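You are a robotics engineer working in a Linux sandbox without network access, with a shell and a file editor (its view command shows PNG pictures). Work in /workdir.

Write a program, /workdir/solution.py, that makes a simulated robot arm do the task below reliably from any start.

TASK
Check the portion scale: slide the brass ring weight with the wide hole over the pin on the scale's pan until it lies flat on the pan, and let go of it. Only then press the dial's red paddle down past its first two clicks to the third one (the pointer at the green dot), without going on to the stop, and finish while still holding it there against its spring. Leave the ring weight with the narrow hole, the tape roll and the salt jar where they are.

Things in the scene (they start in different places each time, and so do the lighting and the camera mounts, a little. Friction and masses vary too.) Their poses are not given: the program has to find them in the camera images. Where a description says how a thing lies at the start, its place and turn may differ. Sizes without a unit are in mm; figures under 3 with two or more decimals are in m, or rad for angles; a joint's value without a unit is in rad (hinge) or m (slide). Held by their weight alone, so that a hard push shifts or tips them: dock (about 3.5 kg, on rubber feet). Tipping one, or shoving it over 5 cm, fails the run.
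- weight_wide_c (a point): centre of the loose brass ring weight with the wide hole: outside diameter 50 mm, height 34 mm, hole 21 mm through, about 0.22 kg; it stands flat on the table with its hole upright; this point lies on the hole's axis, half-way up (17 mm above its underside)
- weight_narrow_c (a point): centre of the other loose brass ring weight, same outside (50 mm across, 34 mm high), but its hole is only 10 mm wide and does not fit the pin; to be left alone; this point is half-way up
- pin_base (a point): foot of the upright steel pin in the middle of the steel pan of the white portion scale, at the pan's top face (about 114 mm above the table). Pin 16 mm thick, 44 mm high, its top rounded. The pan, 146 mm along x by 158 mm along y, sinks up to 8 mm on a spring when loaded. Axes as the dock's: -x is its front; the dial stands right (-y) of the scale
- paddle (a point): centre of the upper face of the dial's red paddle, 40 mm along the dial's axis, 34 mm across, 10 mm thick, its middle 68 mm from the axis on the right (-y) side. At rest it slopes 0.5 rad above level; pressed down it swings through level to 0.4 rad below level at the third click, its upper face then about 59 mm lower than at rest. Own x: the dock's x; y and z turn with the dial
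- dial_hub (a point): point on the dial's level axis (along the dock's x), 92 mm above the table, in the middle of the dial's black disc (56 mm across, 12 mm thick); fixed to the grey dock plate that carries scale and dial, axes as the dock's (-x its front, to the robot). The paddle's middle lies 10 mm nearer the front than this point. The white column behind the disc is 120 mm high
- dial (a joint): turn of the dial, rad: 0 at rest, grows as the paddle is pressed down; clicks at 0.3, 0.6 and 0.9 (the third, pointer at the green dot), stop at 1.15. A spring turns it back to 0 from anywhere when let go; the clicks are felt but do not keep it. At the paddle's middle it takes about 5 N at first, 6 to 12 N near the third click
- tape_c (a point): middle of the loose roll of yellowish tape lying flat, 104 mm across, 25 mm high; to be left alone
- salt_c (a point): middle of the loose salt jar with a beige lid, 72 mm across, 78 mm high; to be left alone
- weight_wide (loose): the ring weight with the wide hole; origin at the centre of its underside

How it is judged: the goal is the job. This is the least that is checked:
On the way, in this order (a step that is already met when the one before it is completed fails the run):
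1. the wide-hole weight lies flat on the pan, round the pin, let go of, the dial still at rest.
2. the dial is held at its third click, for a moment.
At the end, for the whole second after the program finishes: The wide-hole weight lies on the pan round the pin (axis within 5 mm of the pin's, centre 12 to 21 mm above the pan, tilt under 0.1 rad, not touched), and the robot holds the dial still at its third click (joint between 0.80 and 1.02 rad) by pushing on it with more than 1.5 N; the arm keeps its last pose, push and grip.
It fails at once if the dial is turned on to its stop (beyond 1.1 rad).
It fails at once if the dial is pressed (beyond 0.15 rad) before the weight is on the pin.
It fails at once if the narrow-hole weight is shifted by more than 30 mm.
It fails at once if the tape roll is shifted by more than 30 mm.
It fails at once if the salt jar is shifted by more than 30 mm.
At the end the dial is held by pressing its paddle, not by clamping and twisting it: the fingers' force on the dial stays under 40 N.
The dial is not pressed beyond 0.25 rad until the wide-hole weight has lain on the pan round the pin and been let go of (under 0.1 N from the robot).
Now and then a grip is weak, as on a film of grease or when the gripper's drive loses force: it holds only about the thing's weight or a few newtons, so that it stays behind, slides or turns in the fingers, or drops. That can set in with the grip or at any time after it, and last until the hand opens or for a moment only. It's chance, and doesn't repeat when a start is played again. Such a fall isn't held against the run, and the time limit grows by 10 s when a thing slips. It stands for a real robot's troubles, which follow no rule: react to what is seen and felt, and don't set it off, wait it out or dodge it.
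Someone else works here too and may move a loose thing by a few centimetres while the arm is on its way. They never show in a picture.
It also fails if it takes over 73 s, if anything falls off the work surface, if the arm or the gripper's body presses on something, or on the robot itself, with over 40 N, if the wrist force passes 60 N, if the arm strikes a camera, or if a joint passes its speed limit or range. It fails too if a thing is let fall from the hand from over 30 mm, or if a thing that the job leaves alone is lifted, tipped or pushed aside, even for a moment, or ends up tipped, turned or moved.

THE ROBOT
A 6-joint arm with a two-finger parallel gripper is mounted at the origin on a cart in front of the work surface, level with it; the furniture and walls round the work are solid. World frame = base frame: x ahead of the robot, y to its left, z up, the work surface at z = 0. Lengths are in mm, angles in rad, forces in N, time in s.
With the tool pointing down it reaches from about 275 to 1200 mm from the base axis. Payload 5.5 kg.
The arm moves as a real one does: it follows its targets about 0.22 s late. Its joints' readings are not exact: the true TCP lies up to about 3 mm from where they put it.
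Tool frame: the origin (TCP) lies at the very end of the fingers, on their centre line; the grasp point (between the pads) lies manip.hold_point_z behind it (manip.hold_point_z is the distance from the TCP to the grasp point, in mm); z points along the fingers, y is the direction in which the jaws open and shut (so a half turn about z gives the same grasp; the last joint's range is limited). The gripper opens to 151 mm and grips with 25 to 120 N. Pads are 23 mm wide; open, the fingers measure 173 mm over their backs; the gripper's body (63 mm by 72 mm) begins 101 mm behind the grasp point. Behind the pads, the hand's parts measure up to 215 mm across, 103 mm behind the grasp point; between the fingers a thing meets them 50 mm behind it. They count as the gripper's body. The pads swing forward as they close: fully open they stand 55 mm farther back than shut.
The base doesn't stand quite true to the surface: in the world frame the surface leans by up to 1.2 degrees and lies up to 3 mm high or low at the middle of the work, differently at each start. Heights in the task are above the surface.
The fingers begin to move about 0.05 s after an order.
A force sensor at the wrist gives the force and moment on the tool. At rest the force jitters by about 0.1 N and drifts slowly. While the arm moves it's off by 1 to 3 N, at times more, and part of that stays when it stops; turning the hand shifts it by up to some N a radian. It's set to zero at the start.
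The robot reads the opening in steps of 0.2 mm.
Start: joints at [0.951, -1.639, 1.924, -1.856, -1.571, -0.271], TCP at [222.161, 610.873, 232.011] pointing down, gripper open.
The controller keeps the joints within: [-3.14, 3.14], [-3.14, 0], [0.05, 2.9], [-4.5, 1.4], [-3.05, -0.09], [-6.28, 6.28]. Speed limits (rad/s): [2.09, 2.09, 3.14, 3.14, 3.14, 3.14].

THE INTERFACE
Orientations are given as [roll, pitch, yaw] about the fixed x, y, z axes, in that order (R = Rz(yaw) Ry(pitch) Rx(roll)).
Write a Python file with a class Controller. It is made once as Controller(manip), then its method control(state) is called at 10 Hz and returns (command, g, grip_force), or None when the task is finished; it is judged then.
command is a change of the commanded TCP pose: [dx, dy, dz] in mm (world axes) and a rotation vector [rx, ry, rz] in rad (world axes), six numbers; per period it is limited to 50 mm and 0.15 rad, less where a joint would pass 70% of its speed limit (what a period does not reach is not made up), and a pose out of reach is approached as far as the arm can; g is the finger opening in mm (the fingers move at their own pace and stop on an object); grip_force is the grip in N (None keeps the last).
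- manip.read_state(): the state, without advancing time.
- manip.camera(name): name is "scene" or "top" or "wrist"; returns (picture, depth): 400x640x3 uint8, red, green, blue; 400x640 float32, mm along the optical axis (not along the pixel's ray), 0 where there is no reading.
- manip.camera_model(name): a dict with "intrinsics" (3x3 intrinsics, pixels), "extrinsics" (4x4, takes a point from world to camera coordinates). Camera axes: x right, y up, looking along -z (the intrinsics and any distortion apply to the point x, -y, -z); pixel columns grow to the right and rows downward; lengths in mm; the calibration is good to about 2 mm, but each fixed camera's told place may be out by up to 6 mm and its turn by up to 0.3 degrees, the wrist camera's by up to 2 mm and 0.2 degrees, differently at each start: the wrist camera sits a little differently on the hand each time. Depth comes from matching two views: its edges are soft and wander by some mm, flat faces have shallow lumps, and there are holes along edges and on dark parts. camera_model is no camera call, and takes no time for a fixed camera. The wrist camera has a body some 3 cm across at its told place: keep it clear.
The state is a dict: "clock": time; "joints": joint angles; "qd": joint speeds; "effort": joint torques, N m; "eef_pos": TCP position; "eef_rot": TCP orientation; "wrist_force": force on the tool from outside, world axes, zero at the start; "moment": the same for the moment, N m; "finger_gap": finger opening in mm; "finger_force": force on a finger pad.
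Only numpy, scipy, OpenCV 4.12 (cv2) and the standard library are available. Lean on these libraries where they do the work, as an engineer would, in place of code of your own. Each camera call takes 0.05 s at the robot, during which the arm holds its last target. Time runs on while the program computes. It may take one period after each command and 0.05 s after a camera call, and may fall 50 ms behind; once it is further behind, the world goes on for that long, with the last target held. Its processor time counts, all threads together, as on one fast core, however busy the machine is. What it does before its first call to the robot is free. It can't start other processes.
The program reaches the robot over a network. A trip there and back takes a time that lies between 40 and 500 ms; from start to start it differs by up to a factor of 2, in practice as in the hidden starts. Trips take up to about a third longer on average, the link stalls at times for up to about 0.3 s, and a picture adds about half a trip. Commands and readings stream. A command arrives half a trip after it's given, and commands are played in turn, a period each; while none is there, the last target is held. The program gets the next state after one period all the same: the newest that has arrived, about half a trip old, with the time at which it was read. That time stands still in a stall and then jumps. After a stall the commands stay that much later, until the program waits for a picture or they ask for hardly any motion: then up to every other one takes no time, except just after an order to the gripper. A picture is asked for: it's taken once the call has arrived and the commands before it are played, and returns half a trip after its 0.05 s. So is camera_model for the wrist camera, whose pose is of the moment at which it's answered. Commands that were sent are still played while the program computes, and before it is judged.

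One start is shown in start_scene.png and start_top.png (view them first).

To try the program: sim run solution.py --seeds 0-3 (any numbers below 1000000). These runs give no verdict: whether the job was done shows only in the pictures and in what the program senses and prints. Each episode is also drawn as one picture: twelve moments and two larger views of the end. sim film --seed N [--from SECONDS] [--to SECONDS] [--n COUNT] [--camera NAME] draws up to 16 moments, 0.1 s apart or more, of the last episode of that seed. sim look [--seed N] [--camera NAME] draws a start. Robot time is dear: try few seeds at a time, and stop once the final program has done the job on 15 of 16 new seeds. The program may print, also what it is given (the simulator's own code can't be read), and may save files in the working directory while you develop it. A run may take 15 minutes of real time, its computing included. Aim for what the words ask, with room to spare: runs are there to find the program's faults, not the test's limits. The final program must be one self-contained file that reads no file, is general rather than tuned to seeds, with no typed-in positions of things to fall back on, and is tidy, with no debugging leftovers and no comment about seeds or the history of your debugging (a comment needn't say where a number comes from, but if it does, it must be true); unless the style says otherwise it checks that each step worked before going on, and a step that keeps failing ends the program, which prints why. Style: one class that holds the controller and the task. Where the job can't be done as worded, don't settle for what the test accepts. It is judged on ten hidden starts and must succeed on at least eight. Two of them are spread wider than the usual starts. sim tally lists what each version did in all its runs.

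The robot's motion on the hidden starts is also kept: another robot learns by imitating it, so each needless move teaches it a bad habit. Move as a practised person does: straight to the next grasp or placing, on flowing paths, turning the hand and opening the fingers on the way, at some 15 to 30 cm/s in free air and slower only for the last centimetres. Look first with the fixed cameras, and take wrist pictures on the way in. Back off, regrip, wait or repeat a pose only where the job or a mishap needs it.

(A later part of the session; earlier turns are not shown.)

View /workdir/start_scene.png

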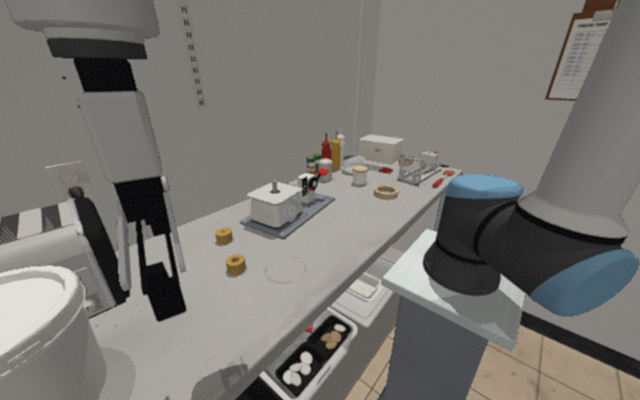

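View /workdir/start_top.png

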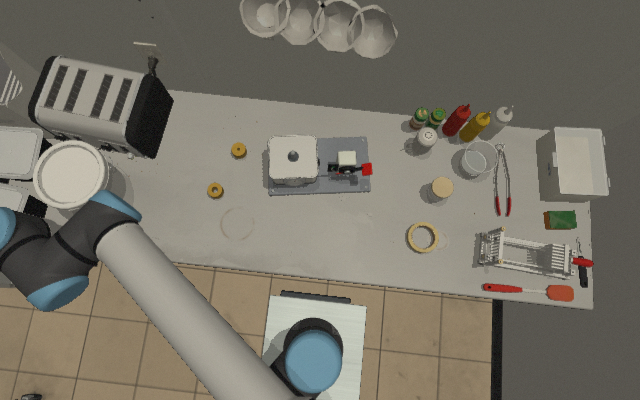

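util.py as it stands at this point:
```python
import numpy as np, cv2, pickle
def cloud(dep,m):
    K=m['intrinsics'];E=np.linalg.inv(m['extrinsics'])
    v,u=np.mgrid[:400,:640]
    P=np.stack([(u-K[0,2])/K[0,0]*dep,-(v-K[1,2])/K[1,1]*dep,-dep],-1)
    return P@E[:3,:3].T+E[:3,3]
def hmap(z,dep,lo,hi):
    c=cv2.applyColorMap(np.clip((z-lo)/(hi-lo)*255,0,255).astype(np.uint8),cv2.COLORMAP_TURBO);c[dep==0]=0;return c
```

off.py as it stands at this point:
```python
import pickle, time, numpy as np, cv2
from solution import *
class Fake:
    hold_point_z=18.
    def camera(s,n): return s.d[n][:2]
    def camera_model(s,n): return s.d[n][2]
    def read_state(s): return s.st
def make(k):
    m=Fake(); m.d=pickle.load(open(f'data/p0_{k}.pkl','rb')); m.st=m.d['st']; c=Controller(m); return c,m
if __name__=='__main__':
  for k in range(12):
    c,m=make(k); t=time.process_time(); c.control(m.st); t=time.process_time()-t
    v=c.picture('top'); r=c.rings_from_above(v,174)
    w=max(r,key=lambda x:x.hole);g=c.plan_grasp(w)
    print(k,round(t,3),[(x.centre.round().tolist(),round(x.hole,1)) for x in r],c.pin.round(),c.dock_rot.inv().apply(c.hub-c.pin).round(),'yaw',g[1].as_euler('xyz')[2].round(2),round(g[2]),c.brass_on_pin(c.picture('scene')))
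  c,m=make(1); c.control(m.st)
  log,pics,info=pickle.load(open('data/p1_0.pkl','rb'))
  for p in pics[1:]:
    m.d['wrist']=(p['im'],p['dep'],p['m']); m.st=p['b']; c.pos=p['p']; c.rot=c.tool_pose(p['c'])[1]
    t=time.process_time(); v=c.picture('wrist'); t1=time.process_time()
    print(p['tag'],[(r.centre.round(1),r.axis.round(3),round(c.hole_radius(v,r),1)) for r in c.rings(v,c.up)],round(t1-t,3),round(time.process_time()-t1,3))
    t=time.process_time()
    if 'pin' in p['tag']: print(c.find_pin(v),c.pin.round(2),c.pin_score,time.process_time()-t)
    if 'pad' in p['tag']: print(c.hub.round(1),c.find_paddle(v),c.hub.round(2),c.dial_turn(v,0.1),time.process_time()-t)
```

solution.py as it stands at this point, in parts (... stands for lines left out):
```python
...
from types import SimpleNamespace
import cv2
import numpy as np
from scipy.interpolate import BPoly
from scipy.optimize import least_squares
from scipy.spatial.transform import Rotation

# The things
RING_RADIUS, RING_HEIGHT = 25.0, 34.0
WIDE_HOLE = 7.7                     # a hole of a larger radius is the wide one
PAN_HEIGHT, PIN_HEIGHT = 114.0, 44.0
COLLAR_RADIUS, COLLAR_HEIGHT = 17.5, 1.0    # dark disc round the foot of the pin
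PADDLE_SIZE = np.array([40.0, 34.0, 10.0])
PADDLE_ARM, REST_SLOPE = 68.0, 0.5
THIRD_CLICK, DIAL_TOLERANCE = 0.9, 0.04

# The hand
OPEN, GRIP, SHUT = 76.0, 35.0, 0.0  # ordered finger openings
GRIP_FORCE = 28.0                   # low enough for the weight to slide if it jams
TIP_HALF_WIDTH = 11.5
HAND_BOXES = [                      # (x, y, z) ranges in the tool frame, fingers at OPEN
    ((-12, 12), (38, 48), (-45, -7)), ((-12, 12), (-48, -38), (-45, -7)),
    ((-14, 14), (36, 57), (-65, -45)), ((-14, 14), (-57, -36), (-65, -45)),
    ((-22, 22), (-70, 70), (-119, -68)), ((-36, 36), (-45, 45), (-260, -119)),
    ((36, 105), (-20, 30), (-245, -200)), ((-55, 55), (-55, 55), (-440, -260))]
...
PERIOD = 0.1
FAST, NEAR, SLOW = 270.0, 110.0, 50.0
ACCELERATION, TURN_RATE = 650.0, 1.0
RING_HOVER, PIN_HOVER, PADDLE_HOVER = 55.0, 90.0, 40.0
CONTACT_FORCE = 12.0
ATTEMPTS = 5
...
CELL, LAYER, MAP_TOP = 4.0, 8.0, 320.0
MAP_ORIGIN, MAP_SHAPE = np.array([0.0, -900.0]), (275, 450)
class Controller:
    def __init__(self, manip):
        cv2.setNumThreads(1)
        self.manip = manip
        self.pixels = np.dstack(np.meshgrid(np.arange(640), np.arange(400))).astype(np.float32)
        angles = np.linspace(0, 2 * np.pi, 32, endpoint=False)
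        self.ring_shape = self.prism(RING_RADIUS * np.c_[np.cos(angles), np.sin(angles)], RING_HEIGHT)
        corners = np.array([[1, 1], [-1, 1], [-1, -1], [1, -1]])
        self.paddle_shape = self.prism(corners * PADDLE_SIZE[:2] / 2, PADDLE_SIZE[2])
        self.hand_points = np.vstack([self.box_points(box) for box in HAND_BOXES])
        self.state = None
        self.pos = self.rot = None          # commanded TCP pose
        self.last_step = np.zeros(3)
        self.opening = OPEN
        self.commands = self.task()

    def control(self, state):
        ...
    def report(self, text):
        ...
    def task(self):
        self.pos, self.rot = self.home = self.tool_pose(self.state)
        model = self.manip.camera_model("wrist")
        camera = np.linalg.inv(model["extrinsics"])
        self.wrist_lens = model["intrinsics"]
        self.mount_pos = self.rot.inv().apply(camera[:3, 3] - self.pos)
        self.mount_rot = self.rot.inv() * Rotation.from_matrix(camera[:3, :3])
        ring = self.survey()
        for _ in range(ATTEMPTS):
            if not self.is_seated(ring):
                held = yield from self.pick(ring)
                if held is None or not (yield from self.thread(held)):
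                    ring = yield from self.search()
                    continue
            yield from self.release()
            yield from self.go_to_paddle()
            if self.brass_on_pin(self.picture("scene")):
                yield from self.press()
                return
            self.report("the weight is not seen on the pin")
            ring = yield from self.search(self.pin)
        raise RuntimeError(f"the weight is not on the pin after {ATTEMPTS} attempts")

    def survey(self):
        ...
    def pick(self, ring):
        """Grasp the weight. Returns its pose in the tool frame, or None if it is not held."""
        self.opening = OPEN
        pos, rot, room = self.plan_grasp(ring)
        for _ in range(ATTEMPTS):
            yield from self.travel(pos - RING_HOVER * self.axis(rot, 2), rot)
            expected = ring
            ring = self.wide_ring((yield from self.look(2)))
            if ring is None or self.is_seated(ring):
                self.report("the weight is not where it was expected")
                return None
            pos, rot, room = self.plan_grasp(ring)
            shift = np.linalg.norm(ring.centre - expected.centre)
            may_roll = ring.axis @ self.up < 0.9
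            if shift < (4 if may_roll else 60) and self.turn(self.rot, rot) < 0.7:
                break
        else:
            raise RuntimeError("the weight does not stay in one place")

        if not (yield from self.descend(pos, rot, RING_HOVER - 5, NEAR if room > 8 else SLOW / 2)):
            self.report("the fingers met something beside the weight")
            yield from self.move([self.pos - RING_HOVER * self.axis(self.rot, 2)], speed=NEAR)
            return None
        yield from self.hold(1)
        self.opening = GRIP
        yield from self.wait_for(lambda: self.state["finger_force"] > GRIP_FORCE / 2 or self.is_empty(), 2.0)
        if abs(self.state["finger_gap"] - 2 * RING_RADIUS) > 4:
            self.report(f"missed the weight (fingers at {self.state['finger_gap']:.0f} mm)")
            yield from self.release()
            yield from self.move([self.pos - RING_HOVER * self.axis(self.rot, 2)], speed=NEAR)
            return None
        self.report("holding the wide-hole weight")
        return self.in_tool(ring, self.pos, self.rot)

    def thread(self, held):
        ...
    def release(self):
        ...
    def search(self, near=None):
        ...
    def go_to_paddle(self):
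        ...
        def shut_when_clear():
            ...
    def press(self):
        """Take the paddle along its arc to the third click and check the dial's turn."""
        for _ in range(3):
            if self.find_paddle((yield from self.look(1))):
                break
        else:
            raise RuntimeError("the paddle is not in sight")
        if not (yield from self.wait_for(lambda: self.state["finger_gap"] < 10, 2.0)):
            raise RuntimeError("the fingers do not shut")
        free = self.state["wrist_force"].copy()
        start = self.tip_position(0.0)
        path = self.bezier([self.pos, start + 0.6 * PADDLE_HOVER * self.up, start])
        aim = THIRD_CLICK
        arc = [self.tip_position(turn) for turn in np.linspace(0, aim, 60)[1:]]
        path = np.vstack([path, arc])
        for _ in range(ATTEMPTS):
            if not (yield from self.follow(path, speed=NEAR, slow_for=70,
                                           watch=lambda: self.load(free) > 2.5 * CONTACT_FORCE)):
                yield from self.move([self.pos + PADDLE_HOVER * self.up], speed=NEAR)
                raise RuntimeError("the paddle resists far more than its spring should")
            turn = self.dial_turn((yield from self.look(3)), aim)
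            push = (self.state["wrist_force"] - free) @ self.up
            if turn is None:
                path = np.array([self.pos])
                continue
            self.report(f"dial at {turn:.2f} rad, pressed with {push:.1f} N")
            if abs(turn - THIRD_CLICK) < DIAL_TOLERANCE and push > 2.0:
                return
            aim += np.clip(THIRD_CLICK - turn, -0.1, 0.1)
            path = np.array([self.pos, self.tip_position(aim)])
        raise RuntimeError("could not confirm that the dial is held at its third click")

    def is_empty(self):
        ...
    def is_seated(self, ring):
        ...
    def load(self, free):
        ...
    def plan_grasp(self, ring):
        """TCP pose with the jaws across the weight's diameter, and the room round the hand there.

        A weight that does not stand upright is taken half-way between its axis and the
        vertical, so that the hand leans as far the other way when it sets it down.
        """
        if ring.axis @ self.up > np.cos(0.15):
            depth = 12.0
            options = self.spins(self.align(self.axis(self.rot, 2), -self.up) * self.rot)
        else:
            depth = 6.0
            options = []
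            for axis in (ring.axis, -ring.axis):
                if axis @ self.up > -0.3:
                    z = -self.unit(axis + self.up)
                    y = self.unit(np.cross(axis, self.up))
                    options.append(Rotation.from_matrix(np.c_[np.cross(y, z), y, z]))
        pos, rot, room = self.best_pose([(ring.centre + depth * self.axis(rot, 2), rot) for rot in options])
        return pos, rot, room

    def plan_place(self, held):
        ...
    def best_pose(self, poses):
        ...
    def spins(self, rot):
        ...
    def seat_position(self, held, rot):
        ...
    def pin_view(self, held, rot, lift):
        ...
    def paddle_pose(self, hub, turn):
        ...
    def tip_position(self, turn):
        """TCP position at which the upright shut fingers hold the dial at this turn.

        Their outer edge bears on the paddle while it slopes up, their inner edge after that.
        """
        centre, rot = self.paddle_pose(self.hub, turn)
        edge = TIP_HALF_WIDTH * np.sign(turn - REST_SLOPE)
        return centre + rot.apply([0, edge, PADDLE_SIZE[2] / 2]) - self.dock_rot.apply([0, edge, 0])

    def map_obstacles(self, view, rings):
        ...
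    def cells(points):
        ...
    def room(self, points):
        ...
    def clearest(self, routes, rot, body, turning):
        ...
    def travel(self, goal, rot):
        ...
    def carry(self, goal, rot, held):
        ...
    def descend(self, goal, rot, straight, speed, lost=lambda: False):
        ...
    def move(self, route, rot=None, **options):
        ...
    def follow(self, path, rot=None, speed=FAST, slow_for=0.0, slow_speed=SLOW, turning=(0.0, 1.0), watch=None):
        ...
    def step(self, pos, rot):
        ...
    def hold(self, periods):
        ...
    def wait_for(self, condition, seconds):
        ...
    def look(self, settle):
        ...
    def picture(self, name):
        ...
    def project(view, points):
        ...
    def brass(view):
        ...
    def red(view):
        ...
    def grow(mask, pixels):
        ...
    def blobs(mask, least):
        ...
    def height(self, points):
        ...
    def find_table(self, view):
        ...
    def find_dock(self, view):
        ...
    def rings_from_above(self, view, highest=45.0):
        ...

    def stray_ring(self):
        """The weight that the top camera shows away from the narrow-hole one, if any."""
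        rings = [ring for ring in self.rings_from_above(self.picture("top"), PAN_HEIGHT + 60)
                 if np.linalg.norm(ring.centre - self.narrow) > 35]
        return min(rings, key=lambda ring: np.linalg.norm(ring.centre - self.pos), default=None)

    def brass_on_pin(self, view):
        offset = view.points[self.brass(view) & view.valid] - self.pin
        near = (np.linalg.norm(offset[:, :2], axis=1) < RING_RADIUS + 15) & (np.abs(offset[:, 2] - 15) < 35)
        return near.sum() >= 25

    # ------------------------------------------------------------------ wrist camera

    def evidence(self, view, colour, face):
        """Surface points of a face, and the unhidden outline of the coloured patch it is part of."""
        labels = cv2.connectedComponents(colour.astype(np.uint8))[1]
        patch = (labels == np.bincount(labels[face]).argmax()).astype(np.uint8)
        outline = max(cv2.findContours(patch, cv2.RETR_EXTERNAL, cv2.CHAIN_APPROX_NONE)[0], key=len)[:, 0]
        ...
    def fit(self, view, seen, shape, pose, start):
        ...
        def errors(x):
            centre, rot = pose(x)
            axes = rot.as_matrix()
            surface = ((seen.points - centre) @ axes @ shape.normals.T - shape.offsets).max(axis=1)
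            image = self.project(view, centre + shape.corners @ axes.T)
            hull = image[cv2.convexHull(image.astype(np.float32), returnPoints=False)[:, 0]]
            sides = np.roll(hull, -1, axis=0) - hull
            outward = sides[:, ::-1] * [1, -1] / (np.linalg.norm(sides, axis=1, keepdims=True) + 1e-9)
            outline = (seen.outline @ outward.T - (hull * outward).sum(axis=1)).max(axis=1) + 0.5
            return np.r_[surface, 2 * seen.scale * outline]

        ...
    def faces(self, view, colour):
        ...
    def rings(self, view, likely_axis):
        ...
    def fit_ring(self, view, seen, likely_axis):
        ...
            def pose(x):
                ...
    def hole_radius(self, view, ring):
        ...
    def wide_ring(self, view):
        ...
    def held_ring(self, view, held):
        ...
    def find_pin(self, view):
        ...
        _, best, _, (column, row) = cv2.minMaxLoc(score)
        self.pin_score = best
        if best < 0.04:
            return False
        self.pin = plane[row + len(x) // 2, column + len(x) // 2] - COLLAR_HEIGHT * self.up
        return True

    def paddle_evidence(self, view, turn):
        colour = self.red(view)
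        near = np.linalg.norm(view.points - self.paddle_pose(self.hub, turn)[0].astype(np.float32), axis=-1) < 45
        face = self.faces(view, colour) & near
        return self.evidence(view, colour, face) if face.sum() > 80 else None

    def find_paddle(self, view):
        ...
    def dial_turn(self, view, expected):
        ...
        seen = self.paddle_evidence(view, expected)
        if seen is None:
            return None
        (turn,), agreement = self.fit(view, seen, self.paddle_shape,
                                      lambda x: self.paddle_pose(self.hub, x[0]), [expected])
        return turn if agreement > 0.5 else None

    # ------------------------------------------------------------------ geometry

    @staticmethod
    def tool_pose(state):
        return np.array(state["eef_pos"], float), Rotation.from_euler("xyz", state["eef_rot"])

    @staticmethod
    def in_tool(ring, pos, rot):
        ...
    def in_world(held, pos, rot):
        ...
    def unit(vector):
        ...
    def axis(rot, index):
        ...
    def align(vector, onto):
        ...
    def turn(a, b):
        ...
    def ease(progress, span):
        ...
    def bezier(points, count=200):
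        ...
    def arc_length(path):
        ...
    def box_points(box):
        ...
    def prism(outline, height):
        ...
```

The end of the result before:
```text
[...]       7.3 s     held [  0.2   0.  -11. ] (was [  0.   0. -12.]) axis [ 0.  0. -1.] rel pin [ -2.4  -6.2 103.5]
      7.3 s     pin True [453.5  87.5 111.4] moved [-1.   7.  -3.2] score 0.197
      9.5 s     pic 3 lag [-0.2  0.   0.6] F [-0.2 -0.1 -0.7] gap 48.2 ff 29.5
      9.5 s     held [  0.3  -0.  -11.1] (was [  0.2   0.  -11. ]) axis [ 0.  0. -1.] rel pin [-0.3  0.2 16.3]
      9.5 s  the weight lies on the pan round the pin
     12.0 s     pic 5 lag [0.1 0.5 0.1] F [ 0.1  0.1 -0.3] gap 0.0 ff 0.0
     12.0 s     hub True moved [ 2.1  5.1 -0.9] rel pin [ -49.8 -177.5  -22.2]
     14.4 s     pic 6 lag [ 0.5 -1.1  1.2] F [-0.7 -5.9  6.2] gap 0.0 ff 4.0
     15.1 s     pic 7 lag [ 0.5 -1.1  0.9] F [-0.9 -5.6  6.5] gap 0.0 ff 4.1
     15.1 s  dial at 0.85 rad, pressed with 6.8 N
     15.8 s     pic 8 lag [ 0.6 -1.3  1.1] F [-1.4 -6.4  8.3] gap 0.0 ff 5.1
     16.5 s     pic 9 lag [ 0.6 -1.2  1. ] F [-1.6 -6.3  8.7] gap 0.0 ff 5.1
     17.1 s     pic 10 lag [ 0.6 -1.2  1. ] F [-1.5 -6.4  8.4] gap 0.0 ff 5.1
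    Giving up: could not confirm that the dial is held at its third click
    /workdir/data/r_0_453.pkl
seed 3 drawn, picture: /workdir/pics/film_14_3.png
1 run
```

```bash
cd /workdir; python3 -c "
from util import *
log,pics=pickle.load(open('data/r_0_453.pkl','rb'))
I=[pics[i]['rgb'][...,::-1] for i in (2,3,4,5,6,9)]
cv2.imwrite('data/m.png',np.vstack([np.hstack(I[i:i+3]) for i in (0,3)]))
for st,p,g in log[30:]: print(round(st['clock'],2),st['eef_pos'].round(1),p.round(1),g,round(st['finger_gap'],1),round(st['finger_force'],1),st['wrist_force'].round(1))
"
```

View /workdir/data/m.png

View /workdir/pics/film_14_3.png

```text
3.75 [621.9 282.9  63.6] [612.9 308.   48.5] 76.0 76.0 0.0 [-0.  -0.3  0. ]
3.85 [620.9 285.7  63. ] [612.9 308.4  37.9] 76.0 76.0 0.0 [-0.1 -0.9  0. ]
3.96 [618.7 292.   60.9] [613.1 308.4  27.3] 76.0 76.0 0.0 [ 0.  -0.4  0.6]
4.05 [616.6 298.2  57.2] [613.3 308.5  16.7] 76.0 76.0 0.0 [-0.3 -0.1  0.7]
4.16 [614.7 303.7  49.8] [613.4 308.5   7.8] 76.0 76.0 0.0 [0.4 0.4 0.1]
4.26 [613.9 306.4  40.9] [613.5 308.5   4.7] 76.0 76.0 0.0 [ 0.3 -0.   0. ]
4.36 [613.6 307.6  31. ] [613.5 308.5   4.7] 76.0 76.0 0.0 [ 0.1 -0.8 -0.2]
4.46 [613.5 308.1  21.2] [613.5 308.5   4.7] 35.0 76.0 0.0 [-0.3 -0.  -0.1]
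4.56 [613.3 308.3  13.2] [613.5 308.5   4.7] 35.0 76.0 0.0 [-0.1  0.2 -0.9]
4.66 [613.3 308.4   8.5] [613.5 308.5   4.7] 35.0 73.3 0.0 [ 0.1  0.1 -0.6]
4.76 [613.3 308.4   6.4] [613.5 308.5   4.7] 35.0 57.8 0.0 [-0.1  0.1 -0.7]
4.86 [614.  308.5   6. ] [613.4 308.4   8.1] 35.0 48.4 29.3 [-3.6 -1.1 13. ]
4.95 [614.3 308.6   5.9] [613.1 308.2  17.7] 35.0 48.4 29.5 [-3.6 -1.  15.7]
5.06 [614.4 308.7   5.9] [612.1 307.2  33.8] 35.0 48.4 29.5 [-3.3 -0.9 15.5]
5.15 [614.  308.6   6.2] [609.7 304.2  56.2] 35.0 48.2 29.2 [ 0.7  0.1 -2.1]
5.26 [612.9 308.2   9.2] [605.1 298.   81.9] 35.0 48.2 29.4 [ 0.4 -0.4 -4.1]
5.36 [612.5 307.9  17.4] [598.4 288.7 106.2] 35.0 48.2 29.4 [ 0.6  0.3 -3.9]
5.46 [611.6 306.7  31.4] [589.5 276.2 128.3] 35.0 48.2 29.4 [ 0.2  0.6 -4.1]
5.56 [609.6 303.8  50.6] [578.8 260.7 147.6] 35.0 48.2 29.4 [ 1.3  0.2 -4.2]
5.66 [606.  298.4  73.1] [566.4 243.  163.6] 35.0 48.2 29.4 [ 0.3  0.6 -2.6]
5.76 [600.3 290.1  96.3] [553.  223.5 176.6] 35.0 48.2 29.4 [ 0.6  0.8 -2. ]
5.85 [593.2 279.8 116.6] [538.9 202.9 186.7] 35.0 48.2 29.4 [ 0.2  0.5 -2.4]
5.96 [582.6 264.5 138.3] [524.3 181.6 194.3] 35.0 48.2 29.4 [ 0.7  0.7 -2.2]
6.06 [571.2 247.8 155.5] [509.4 159.9 199.9] 35.0 48.2 29.4 [-0.4 -0.4 -1.8]
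6.15 [559.5 230.8 168.7] [494.4 137.8 203.8] 35.0 48.2 29.4 [-0.2 -0.3 -2.7]
6.26 [544.8 209.3 181.2] [479.3 115.7 206.2] 35.0 48.2 29.4 [-0.3  1.8 -2.2]
6.35 [531.7 190.1 189.5] [466.6  97.  207.3] 35.0 48.2 29.4 [-0.1  1.4 -3. ]
6.46 [515.8 166.9 196.8] [457.5  83.6 207.6] 35.0 48.2 29.4 [ 0.5 -0.4 -2.5]
6.56 [501.  145.  201.6] [452.1  75.6 207.6] 35.0 48.2 29.4 [-0.1  0.1 -2.4]
6.66 [486.6 124.  204.7] [450.2  72.9 207.5] 35.0 48.2 29.4 [-0.3  0.7 -3.2]
6.76 [473.8 105.8 206.4] [450.2  72.9 207.5] 35.0 48.2 29.4 [ 0.1 -0.2 -2.5]
6.85 [464.8  92.9 207.1] [450.2  72.9 207.5] 35.0 48.2 29.4 [-0.7 -0.9 -3.3]
6.96 [457.2  82.6 207.3] [450.2  72.9 207.5] 35.0 48.2 29.4 [-0.5 -0.4 -2.9]
7.06 [453.3  77.3 207.3] [450.5  75.3 205.8] 35.0 48.2 29.4 [-0.1 -0.7 -2.8]
7.47 [450.1  73.1 207.3] [451.2  81.  199.2] 35.0 48.2 29.4 [-0.   0.1 -3.1]
7.57 [450.   73.  207.3] [451.8  85.1 189.6] 35.0 48.2 29.4 [-0.  -0.2 -3.1]
7.67 [450.1  73.7 206.8] [452.2  86.9 179.2] 35.0 48.2 29.4 [-0.2 -0.6 -2.4]
7.76 [450.5  75.7 204.7] [452.4  87.3 171. ] 35.0 48.2 29.4 [-0.3 -0.4 -2.2]
7.87 [451.1  79.5 199.2] [452.5  87.3 166.2] 35.0 48.2 29.4 [-0.2 -0.6 -1.9]
7.97 [451.6  82.8 191.5] [452.5  87.3 161.4] 35.0 48.2 29.4 [-0.2  0.2 -2.4]
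8.07 [451.9  85.1 182.8] [452.6  87.3 156.6] 35.0 48.2 29.4 [ 0.3  0.1 -3.1]
8.17 [452.   86.4 175.1] [452.7  87.3 151.8] 35.0 48.2 29.4 [-0.  -0.2 -3.3]
8.27 [452.2  86.9 168.9] [452.8  87.3 147. ] 35.0 48.2 29.4 [-0.3  0.2 -2.6]
8.37 [452.3  87.2 163.5] [452.9  87.4 142.2] 35.0 48.2 29.4 [-0.1 -0.3 -2.6]
8.46 [452.4  87.3 158.9] [453.   87.4 137.4] 35.0 48.2 29.4 [ 0.  -0.  -2.8]
8.57 [452.5  87.3 153.5] [453.   87.4 132.7] 35.0 48.2 29.4 [ 0.4  0.1 -3. ]
8.67 [452.6  87.4 148.7] [453.1  87.4 127.9] 35.0 48.2 29.4 [-0.1  0.  -2.6]
8.77 [452.7  87.4 143.9] [453.2  87.4 123.1] 35.0 48.2 29.4 [-0.2  0.3 -2.9]
8.86 [452.7  87.4 139.5] [453.3  87.4 118.3] 35.0 48.2 29.4 [-0.1 -0.1 -3.1]
8.97 [452.8  87.4 134.3] [453.3  87.4 115.4] 35.0 48.2 29.4 [ 0.6 -0.2 -3.3]
9.06 [452.9  87.4 129.9] [453.3  87.4 115.4] 35.0 48.2 29.4 [ 0.2  0.4 -3. ]
9.16 [453.   87.4 125.2] [453.3  87.4 115.4] 35.0 48.2 29.4 [ 0.2 -0.1 -2.8]
9.27 [453.   87.4 120.5] [453.3  87.4 115.4] 76.0 48.2 29.4 [-0.2  0.  -3.3]
9.6 [453.2  87.4 115.7] [453.3  87.4 115.4] 76.0 48.2 29.6 [-0.6 -0.1 -0.2]
9.7 [453.3  87.4 115.5] [453.3  87.4 115.4] 76.0 48.8 16.8 [ 0.2  0.1 -2. ]
9.8 [453.3  87.4 115.5] [453.3  87.4 118.6] 76.0 63.9 0.0 [-0.1 -0.1  0.1]
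9.91 [453.3  87.4 115.5] [453.1  87.3 127.9] 76.0 75.8 0.0 [-0.  -0.1  0.1]
10.01 [453.3  87.4 115.5] [452.7  86.6 143.4] 76.0 76.0 0.0 [-0.  -0.2 -0.2]
10.11 [453.2  87.4 116.1] [451.5  82.  161.7] 76.0 76.0 0.0 [-0.   0.1 -0.7]
10.2 [453.1  87.4 119. ] [449.   70.9 173.1] 76.0 76.0 0.0 [-0.2 -0.  -0.9]
10.31 [453.   87.2 127. ] [444.9  51.3 179.3] 76.0 76.0 0.0 [-0.7 -0.3 -1. ]
10.41 [452.7  85.8 139.2] [439.6  25.9 181.4] 76.0 76.0 0.0 [-0.2  0.4 -1.2]
10.51 [451.9  81.2 153.2] [434.3   0.  181.3] 76.0 76.0 0.0 [-0.5  1.5  0.5]
10.61 [450.   71.4 165.1] [429.1 -25.8 180.3] 0.0 76.0 0.0 [0.1 0.5 0.1]
10.71 [446.7  55.2 173.3] [423.8 -51.6 178.8] 0.0 76.0 0.0 [ 1.   1.2 -0. ]
10.81 [442.6  34.1 177.8] [418.5 -77.4 177. ] 0.0 74.5 0.0 [-0.2  1.5 -0.3]
10.91 [437.8  10.4 179.6] [ 413.3 -103.   175.2] 0.0 58.9 0.0 [-0.2 -0.1  0. ]
11.01 [432.8 -14.5 179.8] [ 409.  -124.3  173.6] 0.0 43.0 0.0 [ 0.6  0.4 -0.3]
11.1 [428.1 -37.8 179.1] [ 405.9 -139.4  172.5] 0.0 28.4 0.0 [ 0.1  0.3 -0.3]
11.21 [422.5 -65.4 177.6] [ 404.1 -148.5  171.8] 0.0 10.9 0.0 [0.4 0.5 0.5]
11.31 [417.4 -89.9 176. ] [ 403.4 -151.6  171.6] 0.0 0.0 0.0 [-0.1 -0.  -1. ]
11.41 [ 412.8 -111.4  174.5] [ 403.4 -151.6  171.6] 0.0 0.0 0.0 [-0.  -0.3 -0.5]
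11.74 [ 404.5 -147.5  171.9] [ 403.8 -150.7  168.6] 0.0 0.0 0.0 [-0.1 -0.1 -0.6]
12.09 [ 403.5 -151.4  171.6] [ 404.8 -148.8  159.8] 0.0 0.0 0.0 [-0.   0.  -0.2]
12.2 [ 403.5 -151.5  171.5] [ 405.5 -147.3  149.2] 0.0 0.0 0.0 [-0.2 -0.  -0.1]
12.3 [ 403.6 -151.4  170.7] [ 406.  -146.6  139.7] 0.0 -0.0 0.0 [-0.3 -0.1  0.5]
12.39 [ 404.  -150.8  167.8] [ 406.1 -146.4  134.5] 0.0 0.0 0.0 [-0.1  0.3  0.7]
12.5 [ 404.7 -149.5  160.8] [ 406.2 -146.9  129.8] 0.0 0.0 0.0 [ 0.3 -0.2  0.4]
12.6 [ 405.3 -148.2  152.4] [ 406.3 -149.3  125.6] 0.0 0.0 0.0 [-0.1 -0.1 -0.1]
12.69 [ 405.7 -147.4  145. ] [ 406.4 -151.5  121.2] 0.0 0.0 0.0 [-0.1  0.4 -0.1]
12.8 [ 406.  -147.   137.9] [ 406.5 -153.4  116.7] 0.0 0.0 0.0 [-0.1 -0.  -0.2]
12.9 [ 406.1 -147.6  132.4] [ 406.6 -155.   112.1] 0.0 0.0 0.0 [ 0.4  0.4 -0.4]
12.99 [ 406.5 -149.1  128.3] [ 406.7 -156.3  107.4] 0.0 -0.0 2.8 [-1.7 -0.6  6.7]
13.1 [ 406.7 -151.4  123.7] [ 406.8 -157.3  102.6] 0.0 -0.0 3.3 [-2.8 -2.7  8.1]
13.2 [ 406.9 -153.3  119.2] [ 406.9 -158.    97.8] 0.0 -0.0 2.5 [-1.9 -2.7  6.2]
13.3 [ 407.  -154.8  114.4] [ 407.  -158.5   92.9] 0.0 -0.0 1.8 [-1.  -2.9  4.1]
13.4 [ 407.1 -156.2  109.8] [ 407.1 -158.7   88. ] 0.0 -0.0 2.3 [-0.8 -3.   5.6]
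13.5 [ 407.2 -157.4  105.1] [ 407.2 -158.5   83.2] 0.0 -0.0 3.4 [-0.7 -1.9  7.1]
13.6 [ 407.4 -158.3  100.4] [ 407.2 -157.8   78.3] 0.0 0.0 3.8 [-1.4 -3.   7. ]
13.7 [ 407.5 -158.9   95.6] [ 407.3 -156.8   73.5] 0.0 0.0 3.1 [-1.1 -3.5  6.1]
13.8 [ 407.5 -159.2   90.9] [ 407.3 -155.9   70.7] 0.0 0.0 3.2 [-1.1 -4.5  6.6]
13.9 [ 407.7 -159.2   86.2] [ 407.3 -155.9   70.7] 0.0 0.0 4.5 [-1.5 -4.6  8.2]
14.0 [ 407.8 -159.    81.6] [ 407.3 -155.9   70.7] 0.0 0.0 6.0 [-2.8 -4.3 11.3]
14.1 [ 407.9 -158.3   77.3] [ 407.3 -155.9   70.7] 0.0 0.0 5.1 [-2.4 -5.7  8.6]
14.2 [ 407.8 -157.6   74.3] [ 407.3 -155.9   70.7] 0.0 0.0 4.0 [-0.8 -6.3  5.8]
14.55 [ 407.9 -157.    71.7] [ 407.3 -155.9   70.7] 0.0 0.0 4.1 [-0.9 -5.8  6.4]
14.65 [ 407.9 -157.    71.6] [ 407.3 -155.9   70.7] 0.0 0.0 4.1 [-0.9 -5.8  6.5]
14.75 [ 407.9 -157.    71.6] [ 407.3 -155.9   70.7] 0.0 0.0 4.1 [-1.  -5.6  6.4]
14.84 [ 407.9 -157.    71.6] [ 407.4 -155.4   69.3] 0.0 0.0 4.1 [-1.2 -5.7  6.4]
15.19 [ 407.9 -157.    71.6] [ 407.4 -154.9   67.9] 0.0 0.0 4.1 [-0.9 -5.6  6.5]
15.29 [ 407.9 -157.    71.6] [ 407.4 -154.9   67.9] 0.0 0.0 4.1 [-1.1 -5.7  6.7]
15.39 [ 407.9 -156.9   71.2] [ 407.4 -154.9   67.9] 0.0 0.0 4.2 [-1.  -5.7  6.8]
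15.48 [ 407.9 -156.6   70.5] [ 407.4 -154.9   67.9] 0.0 0.0 4.5 [-1.1 -6.1  7.1]
15.58 [ 408.  -156.4   69.7] [ 407.4 -154.9   67.9] 0.0 0.0 4.8 [-1.4 -6.2  7.5]
15.93 [ 408.  -156.2   69. ] [ 407.4 -154.9   67.9] 0.0 0.0 5.1 [-1.5 -6.3  8.4]
16.02 [ 408.  -156.2   68.9] [ 407.4 -154.9   67.9] 0.0 0.0 5.1 [-1.7 -6.4  8.5]
16.13 [ 408.  -156.2   68.9] [ 407.4 -154.9   67.9] 0.0 0.0 5.1 [-1.5 -6.4  8.5]
16.23 [ 408.  -156.2   68.9] [ 407.4 -154.9   67.9] 0.0 0.0 5.1 [-1.5 -6.4  8.6]
16.57 [ 408.  -156.2   68.9] [ 407.4 -154.9   67.9] 0.0 0.0 5.1 [-1.5 -6.3  8.5]
16.68 [ 408.  -156.2   68.9] [ 407.4 -154.9   67.9] 0.0 0.0 5.1 [-1.6 -6.4  8.5]
16.77 [ 408.  -156.2   68.9] [ 407.4 -154.9   67.9] 0.0 0.0 5.1 [-1.5 -6.4  8.5]
16.87 [ 408.  -156.2   68.9] [ 407.4 -154.9   67.9] 0.0 0.0 5.1 [-1.6 -6.3  8.4]
```

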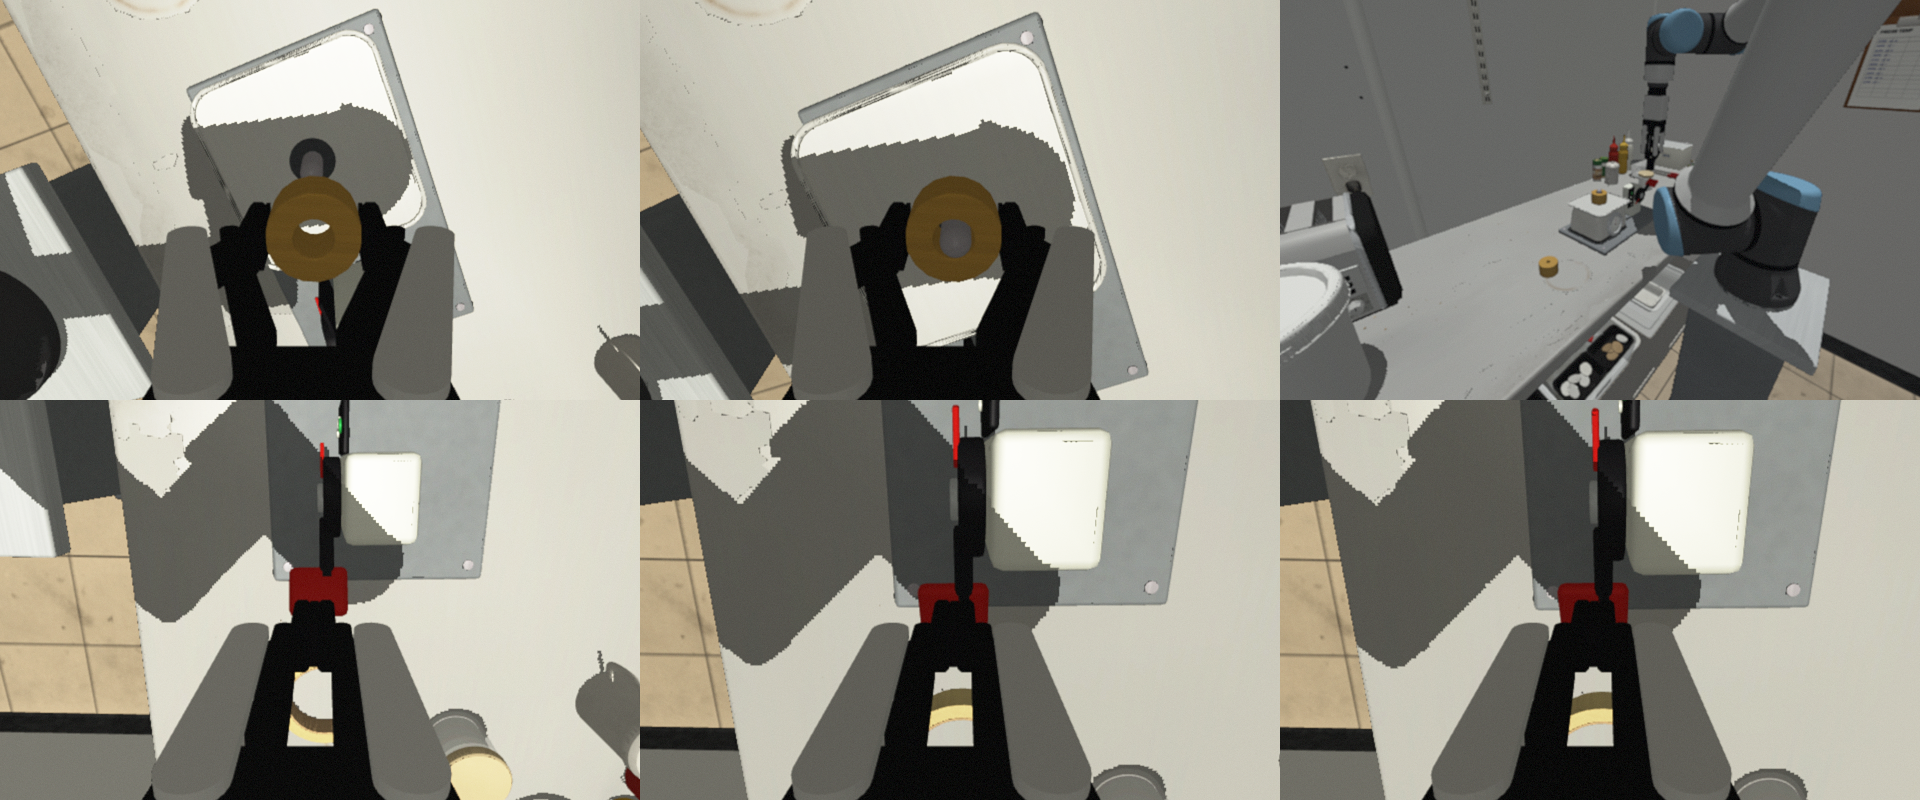

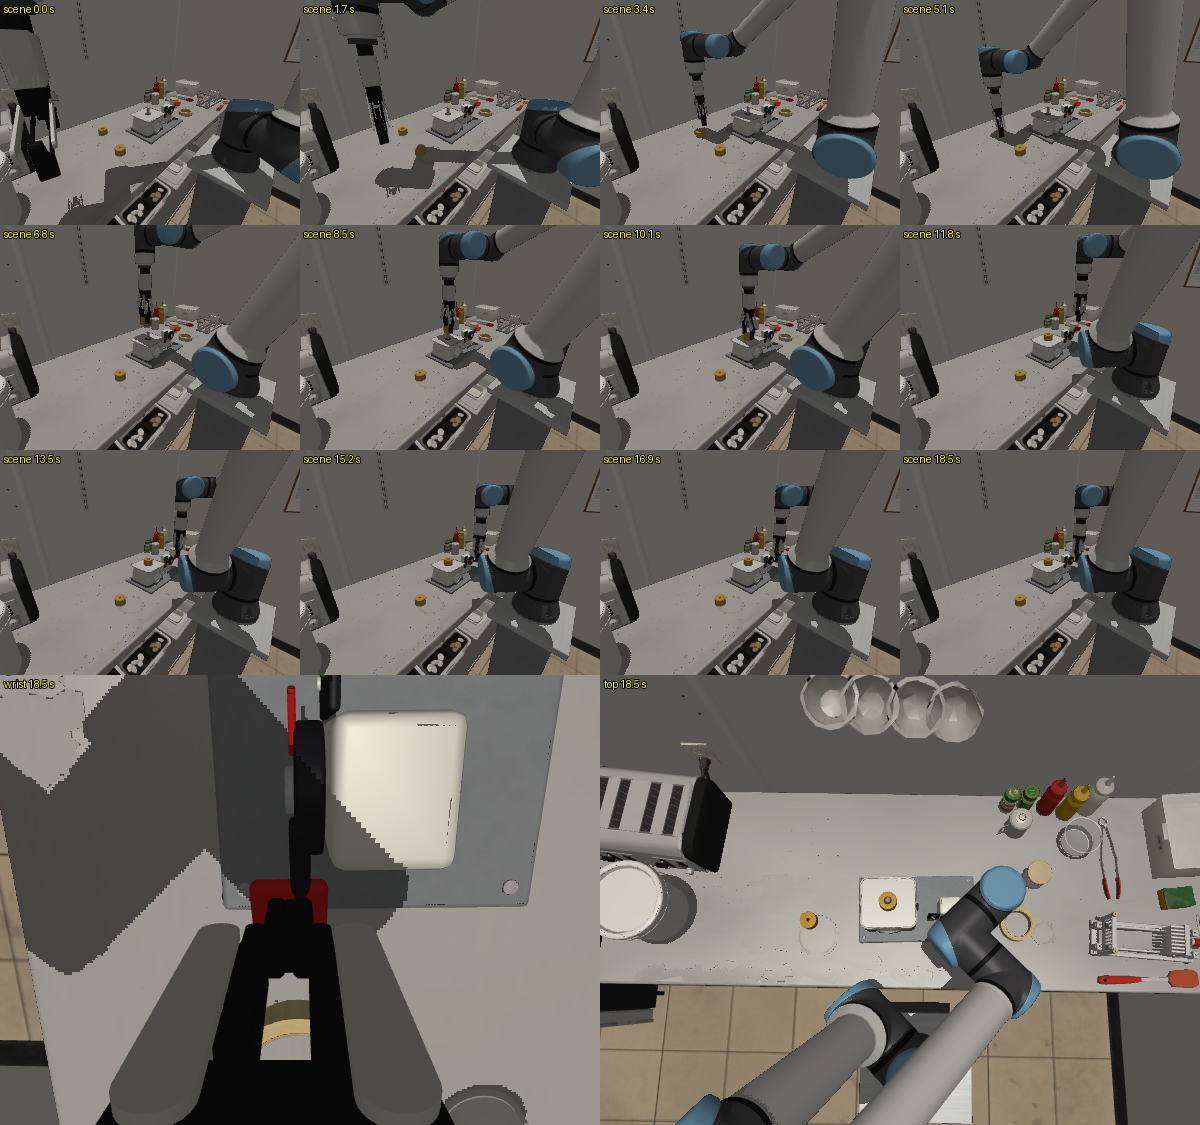

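```bash
cd /workdir; cat > rep.py <<'E'
import pickle,glob,numpy as np,cv2
from solution import *
from util import hmap
class Fake:
    hold_point_z=18.
def load(f): return pickle.load(open(f,'rb'))
def ctl(p):
    c=Controller(Fake()); c.__dict__.update({k:v for k,v in p['ctx'].items()}); c.state=p['state']; c.pos,c.rot=p['pos'],p['rot']
    c.manip.camera=lambda n:(p['rgb'],p['depth']); c.manip.read_state=lambda:p['state']
    T=np.eye(4);T[:3,:3]=p['axes']*[1,-1,-1];T[:3,3]=p['eye']
    c.manip.camera_model=lambda n:dict(intrinsics=p['lens'],extrinsics=np.linalg.inv(T))
    return c,c.picture(p['name'])
E
cat > t4.py <<'E'
from rep import *
log,pics=load('data/r_0_453.pkl');rows=[]
for i,e in ((5,0),(6,.9),(7,.9),(9,.95)):
    if i==5: pics[5]['ctx']['hub']=pics[6]['ctx']['hub']
    c,v=ctl(pics[i]); s=c.paddle_evidence(v,e)
    x,a=c.fit(v,s,c.paddle_shape,lambda x:c.paddle_pose(c.hub,x[0]),[e]); print(i,x,a,len(s.points),len(s.outline))
    cen,rot=c.paddle_pose(c.hub,x[0]); h=rot.inv().apply(v.points.reshape(-1,3)-cen).reshape(400,640,3)[...,2]
    im=cv2.resize(np.hstack([v.rgb[150:240,260:370,::-1],hmap(h,v.depth,-5,15)[150:240,260:370]]),None,fx=4,fy=4,interpolation=cv2.INTER_NEAREST)
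    for pts,col in ((s.outline,(0,255,0)),(c.project(v,s.points),(255,255,0)),(c.project(v,cen+rot.apply(c.paddle_shape.corners)),(255,0,255))):
        for q in pts: cv2.circle(im,tuple(((q-[260,150])*4+1.5).round().astype(int)),1 if len(pts)>8 else 3,col,-1)
    rows.append(im)
cv2.imwrite('data/m.png',np.vstack([np.hstack(rows[:2]),np.hstack(rows[2:])]))
E
python3 t4.py
```

View /workdir/data/m.png

```text
5 [0.00013996] 0.9230769230769231 191 117
6 [0.68728723] 0.07575757575757576 178 66
7 [0.84814211] 0.6212121212121212 179 66
9 [0.74436444] 0.10606060606060606 179 66
```

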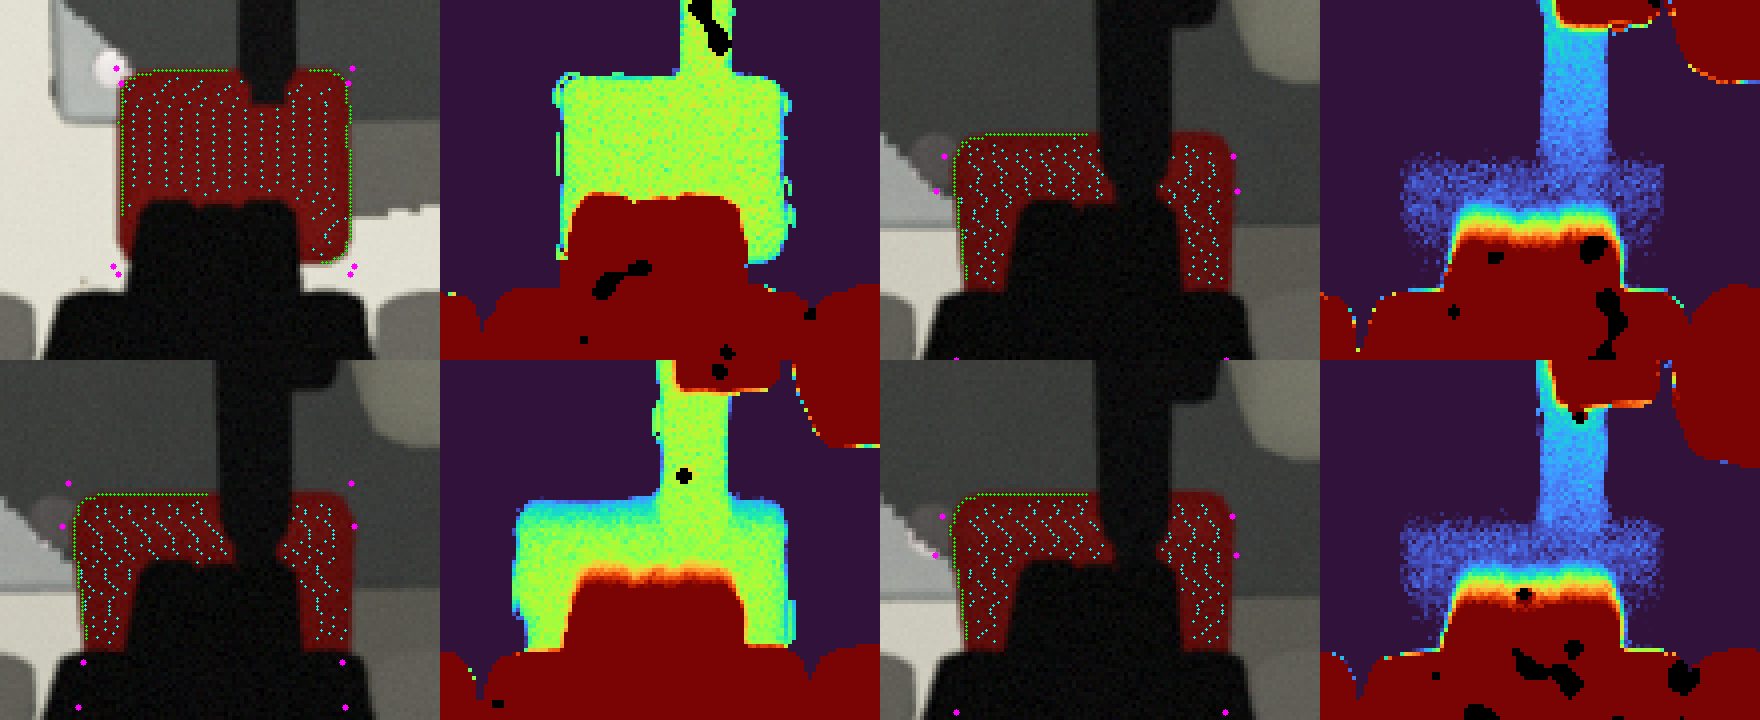

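```bash
cd /workdir; python3 - <<'E'
s=open('/workdir/solution.py').read()
def rep(a,b):
    global s
    assert s.count(a)==1,a
    s=s.replace(a,b)
rep('''            surface = ((seen.points - centre) @ axes @ shape.normals.T - shape.offsets).max(axis=1)
''','''            front = shape.normals @ ((view.eye - centre) @ axes) > 0
            surface = ((seen.points - centre) @ axes @ shape.normals[front].T - shape.offsets[front]).max(axis=1)
''')
a=s.index('    def paddle_evidence'); b=s.index('    # ------------------------------------------------------------------ geometry')
s=s[:a]+'''    def paddle_face(self, view, turn):
        near = np.linalg.norm(view.points - self.paddle_pose(self.hub, turn)[0].astype(np.float32), axis=-1) < 45
        return self.faces(view, self.red(view)) & near

    def find_paddle(self, view):
        """Refine the place of the dial's axis from the paddle at rest."""
        face = self.paddle_face(view, 0.0)
        if face.sum() < 200:
            return False
        seen = self.evidence(view, self.red(view), face)
        centre, rot = self.paddle_pose(self.hub, 0.0)
        shift, agreement = self.fit(view, seen, self.paddle_shape, lambda x: (centre + x, rot),
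                                    seen.points.mean(axis=0) - 5 * self.up - centre)
        if agreement < 0.7:
            return False
        self.hub = self.hub + shift
        return True

    def dial_turn(self, view, expected):
        """The dial's turn from the points seen on the paddle's upper face, or None."""
        face = self.paddle_face(view, expected)
        if face.sum() < 50:
            return None
        _, y, z = self.dock_rot.inv().apply(view.points[face] - self.hub).T
        return REST_SLOPE - np.median(np.arctan2(z, -y) - np.arcsin(PADDLE_SIZE[2] / 2 / np.hypot(y, z)))

'''+s[b:]
rep('''self.prism(corners * PADDLE_SIZE[:2] / 2, PADDLE_SIZE[2])''','''self.prism(corners * (PADDLE_SIZE[:2] / 2 - 1), PADDLE_SIZE[2])  # rounded edges''')
a=s.index('    def brass_on_pin'); b=s.index('    # ------------------------------------------------------------------ wrist camera')
s=s[:a]+'''    def pin_is_bare(self, view):
        """True if the camera has a free view of the pin and sees no brass round it."""
        middle = self.pin + RING_HEIGHT / 2 * self.up
        distance = np.linalg.norm(view.points[self.brass(view) & view.valid] - middle, axis=1)
        window = np.linalg.norm(self.pixels - self.project(view, middle), axis=-1) < 8
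        in_sight = window.any() and np.all(view.depth[window & view.valid] > (middle - view.eye) @ view.axes[:, 2] - 100)
        return in_sight and np.sum(distance < 50) < 20

'''+s[b:]
rep('''            if self.brass_on_pin(self.picture("scene")):''','''            if not self.pin_is_bare(self.picture("scene")):''')
rep('''        aim = THIRD_CLICK
''','''        aim = THIRD_CLICK + DIAL_GIVE
''')
rep('''THIRD_CLICK, DIAL_TOLERANCE = 0.9, 0.04
''','''THIRD_CLICK, DIAL_TOLERANCE = 0.9, 0.05
DIAL_GIVE = 0.04                    # turn lost to the give of the arm and the fingertips
''')
rep('''        return centre + rot.apply([0, edge, PADDLE_SIZE[2] / 2]) - self.dock_rot.apply([0, edge, 0])''','''        return centre + rot.apply([-BESIDE_LEVER, edge, PADDLE_SIZE[2] / 2]) - self.dock_rot.apply([0, edge, 0])''')
rep('''PADDLE_ARM, REST_SLOPE = 68.0, 0.5
''','''PADDLE_ARM, REST_SLOPE = 68.0, 0.5
BESIDE_LEVER = 4.0                  # the paddle is pressed this far in front of its middle
''')
rep('''        self.opening = GRIP
''','''        self.opening = GRIP
        yield self.step(self.pos - 1.5 * self.axis(self.rot, 2), self.rot)  # the pads swing forward as they close
''')
rep("NEAR if room > 8 else SLOW / 2","NEAR if room > 8 else SLOW / 2")
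rep('''            depth = 12.0
''','''            depth = 13.0
''')
open('/workdir/solution.py','w').write(s)
E
python3 -c "
from rep import *
log,pics=load('data/r_0_453.pkl')
c,v=ctl(pics[5]);print(c.find_paddle(v),c.hub,pics[6]['ctx']['hub'],c.dial_turn(v,0))
for i in (6,7,8,9,10):
    c,v=ctl(pics[i]);print(c.dial_turn(v,.9))
c,v=ctl(pics[4]);print(c.pin_is_bare(v))
"; sed -i "s/c.brass_on_pin/c.pin_is_bare/" off.py; OMP_NUM_THREADS=1 python3 off.py | sed 's/np.float64//g' | cut -c1-190
```

```text
True [406.40817262 -89.56020324  87.82101483] [406.24898693 -90.46814931  88.19211071] 0.0008952687591416986
0.8463288239128384
0.8578801314112183
0.8994414468348554
0.9005198815502706
0.9026298862797866
False
0 0.275 [([364.0, 358.0, 16.0], (5.6)), ([643.0, 304.0, 9.0], (11.0))] [485. 224. 111.] [ -54. -177.  -24.] yaw 1.06 22 True
1 0.242 [([413.0, 319.0, 18.0], (6.1)), ([623.0, 281.0, 19.0], (10.9))] [452.  79. 115.] [ -66. -171.  -26.] yaw 1.22 120 True
2 0.212 [([463.0, 342.0, 24.0], (6.0)), ([487.0, 235.0, 21.0], (11.5))] [686.  94. 119.] [ -60. -178.  -23.] yaw 1.22 57 True
3 0.228 [([539.0, 335.0, 17.0], (5.9)), ([475.0, 245.0, 14.0], (11.1))] [496.  92. 109.] [ -54. -177.  -25.] yaw 1.22 28 True
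4 0.244 [([405.0, 345.0, 13.0], (6.2)), ([607.0, 320.0, 10.0], (10.9))] [598.   2. 110.] [ -65. -174.  -24.] yaw 1.22 129 True
5 0.217 [([598.0, 295.0, 24.0], (6.0)), ([469.0, 228.0, 24.0], (11.0))] [511.  42. 122.] [ -57. -180.  -22.] yaw 1.22 62 True
6 0.172 [([381.0, 331.0, 22.0], (5.8)), ([612.0, 315.0, 25.0], (11.2))] [494.  23. 117.] [ -59. -175.  -22.] yaw 1.22 35 True
7 0.199 [([534.0, 284.0, 14.0], (6.2)), ([496.0, 360.0, 14.0], (11.4))] [509.  21. 114.] [ -50. -176.  -24.] yaw 1.38 30 True
8 0.19 [([543.0, 284.0, 19.0], (5.9)), ([373.0, 282.0, 18.0], (11.2))] [591.  94. 115.] [ -68. -174.  -23.] yaw 1.22 96 True
9 0.173 [([401.0, 326.0, 22.0], (5.5)), ([542.0, 298.0, 17.0], (10.8))] [598.  88. 112.] [ -54. -179.  -23.] yaw 1.22 70 True
10 0.221 [([603.0, 296.0, 11.0], (6.0)), ([407.0, 281.0, 10.0], (11.3))] [518. -34. 110.] [ -65. -175.  -25.] yaw 1.22 123 True
11 0.222 [([546.0, 413.0, 17.0], (11.0)), ([429.0, 265.0, 15.0], (5.9))] [652.  34. 120.] [ -67. -173.  -24.] yaw 1.22 98 True
w70 moving [(array([415. , 328.2,  14.6]), array([-0.017, -0.002,  1.   ]), (4.4)), (array([613.6, 307.9,  17.1]), array([-0.017, -0.002,  1.   ]), (10.3))] 0.009 0.048
w70 [(array([414.3, 329.3,  15.1]), array([-0.017, -0.002,  1.   ]), (3.1)), (array([612.8, 308.8,  17.6]), array([-0.017, -0.002,  1.   ]), (10.4))] 0.008 0.059
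w6 [(array([613. , 308.6,  17.1]), array([-0.017, -0.002,  1.   ]), (10.3))] 0.008 0.03
closed [(array([629.7, 311. ,  17.5]), array([-0.017, -0.002,  1.   ]), (10.2))] 0.009 0.027
lifted [(array([414.7, 329.4,  16.6]), array([-0.017, -0.002,  1.   ]), (4.6)), (array([629.3, 311.5,  19.5]), array([-0.017, -0.002,  1.   ]), (10.9))] 0.009 0.045
pin+40 [] 0.008 0.006
True [453.07  87.97 111.43] 0.12832069396972656 0.03598262899999938
pin0 [] 0.01 0.006
True [453.85  87.53 111.6 ] 0.225588858127594 0.03329233400000042
pin+35 yaw0 [(array([416.4, 328. ,  16.6]), array([-0.017, -0.002,  1.   ]), (4.4))] 0.009 0.033
True [454.11  87.55 111.32] 0.21053364872932434 0.03566358899999944
pad [] 0.01 0.007
[401.3 -97.   87.4] True [402.47 -89.9   87.83] -0.00019076069883583457 0.03920931800000016
pad yaw0 [] 0.009 0.009
[402.5 -89.9  87.8] True [402.11 -89.69  87.56] 0.0010332253623841492 0.03509480700000012
```

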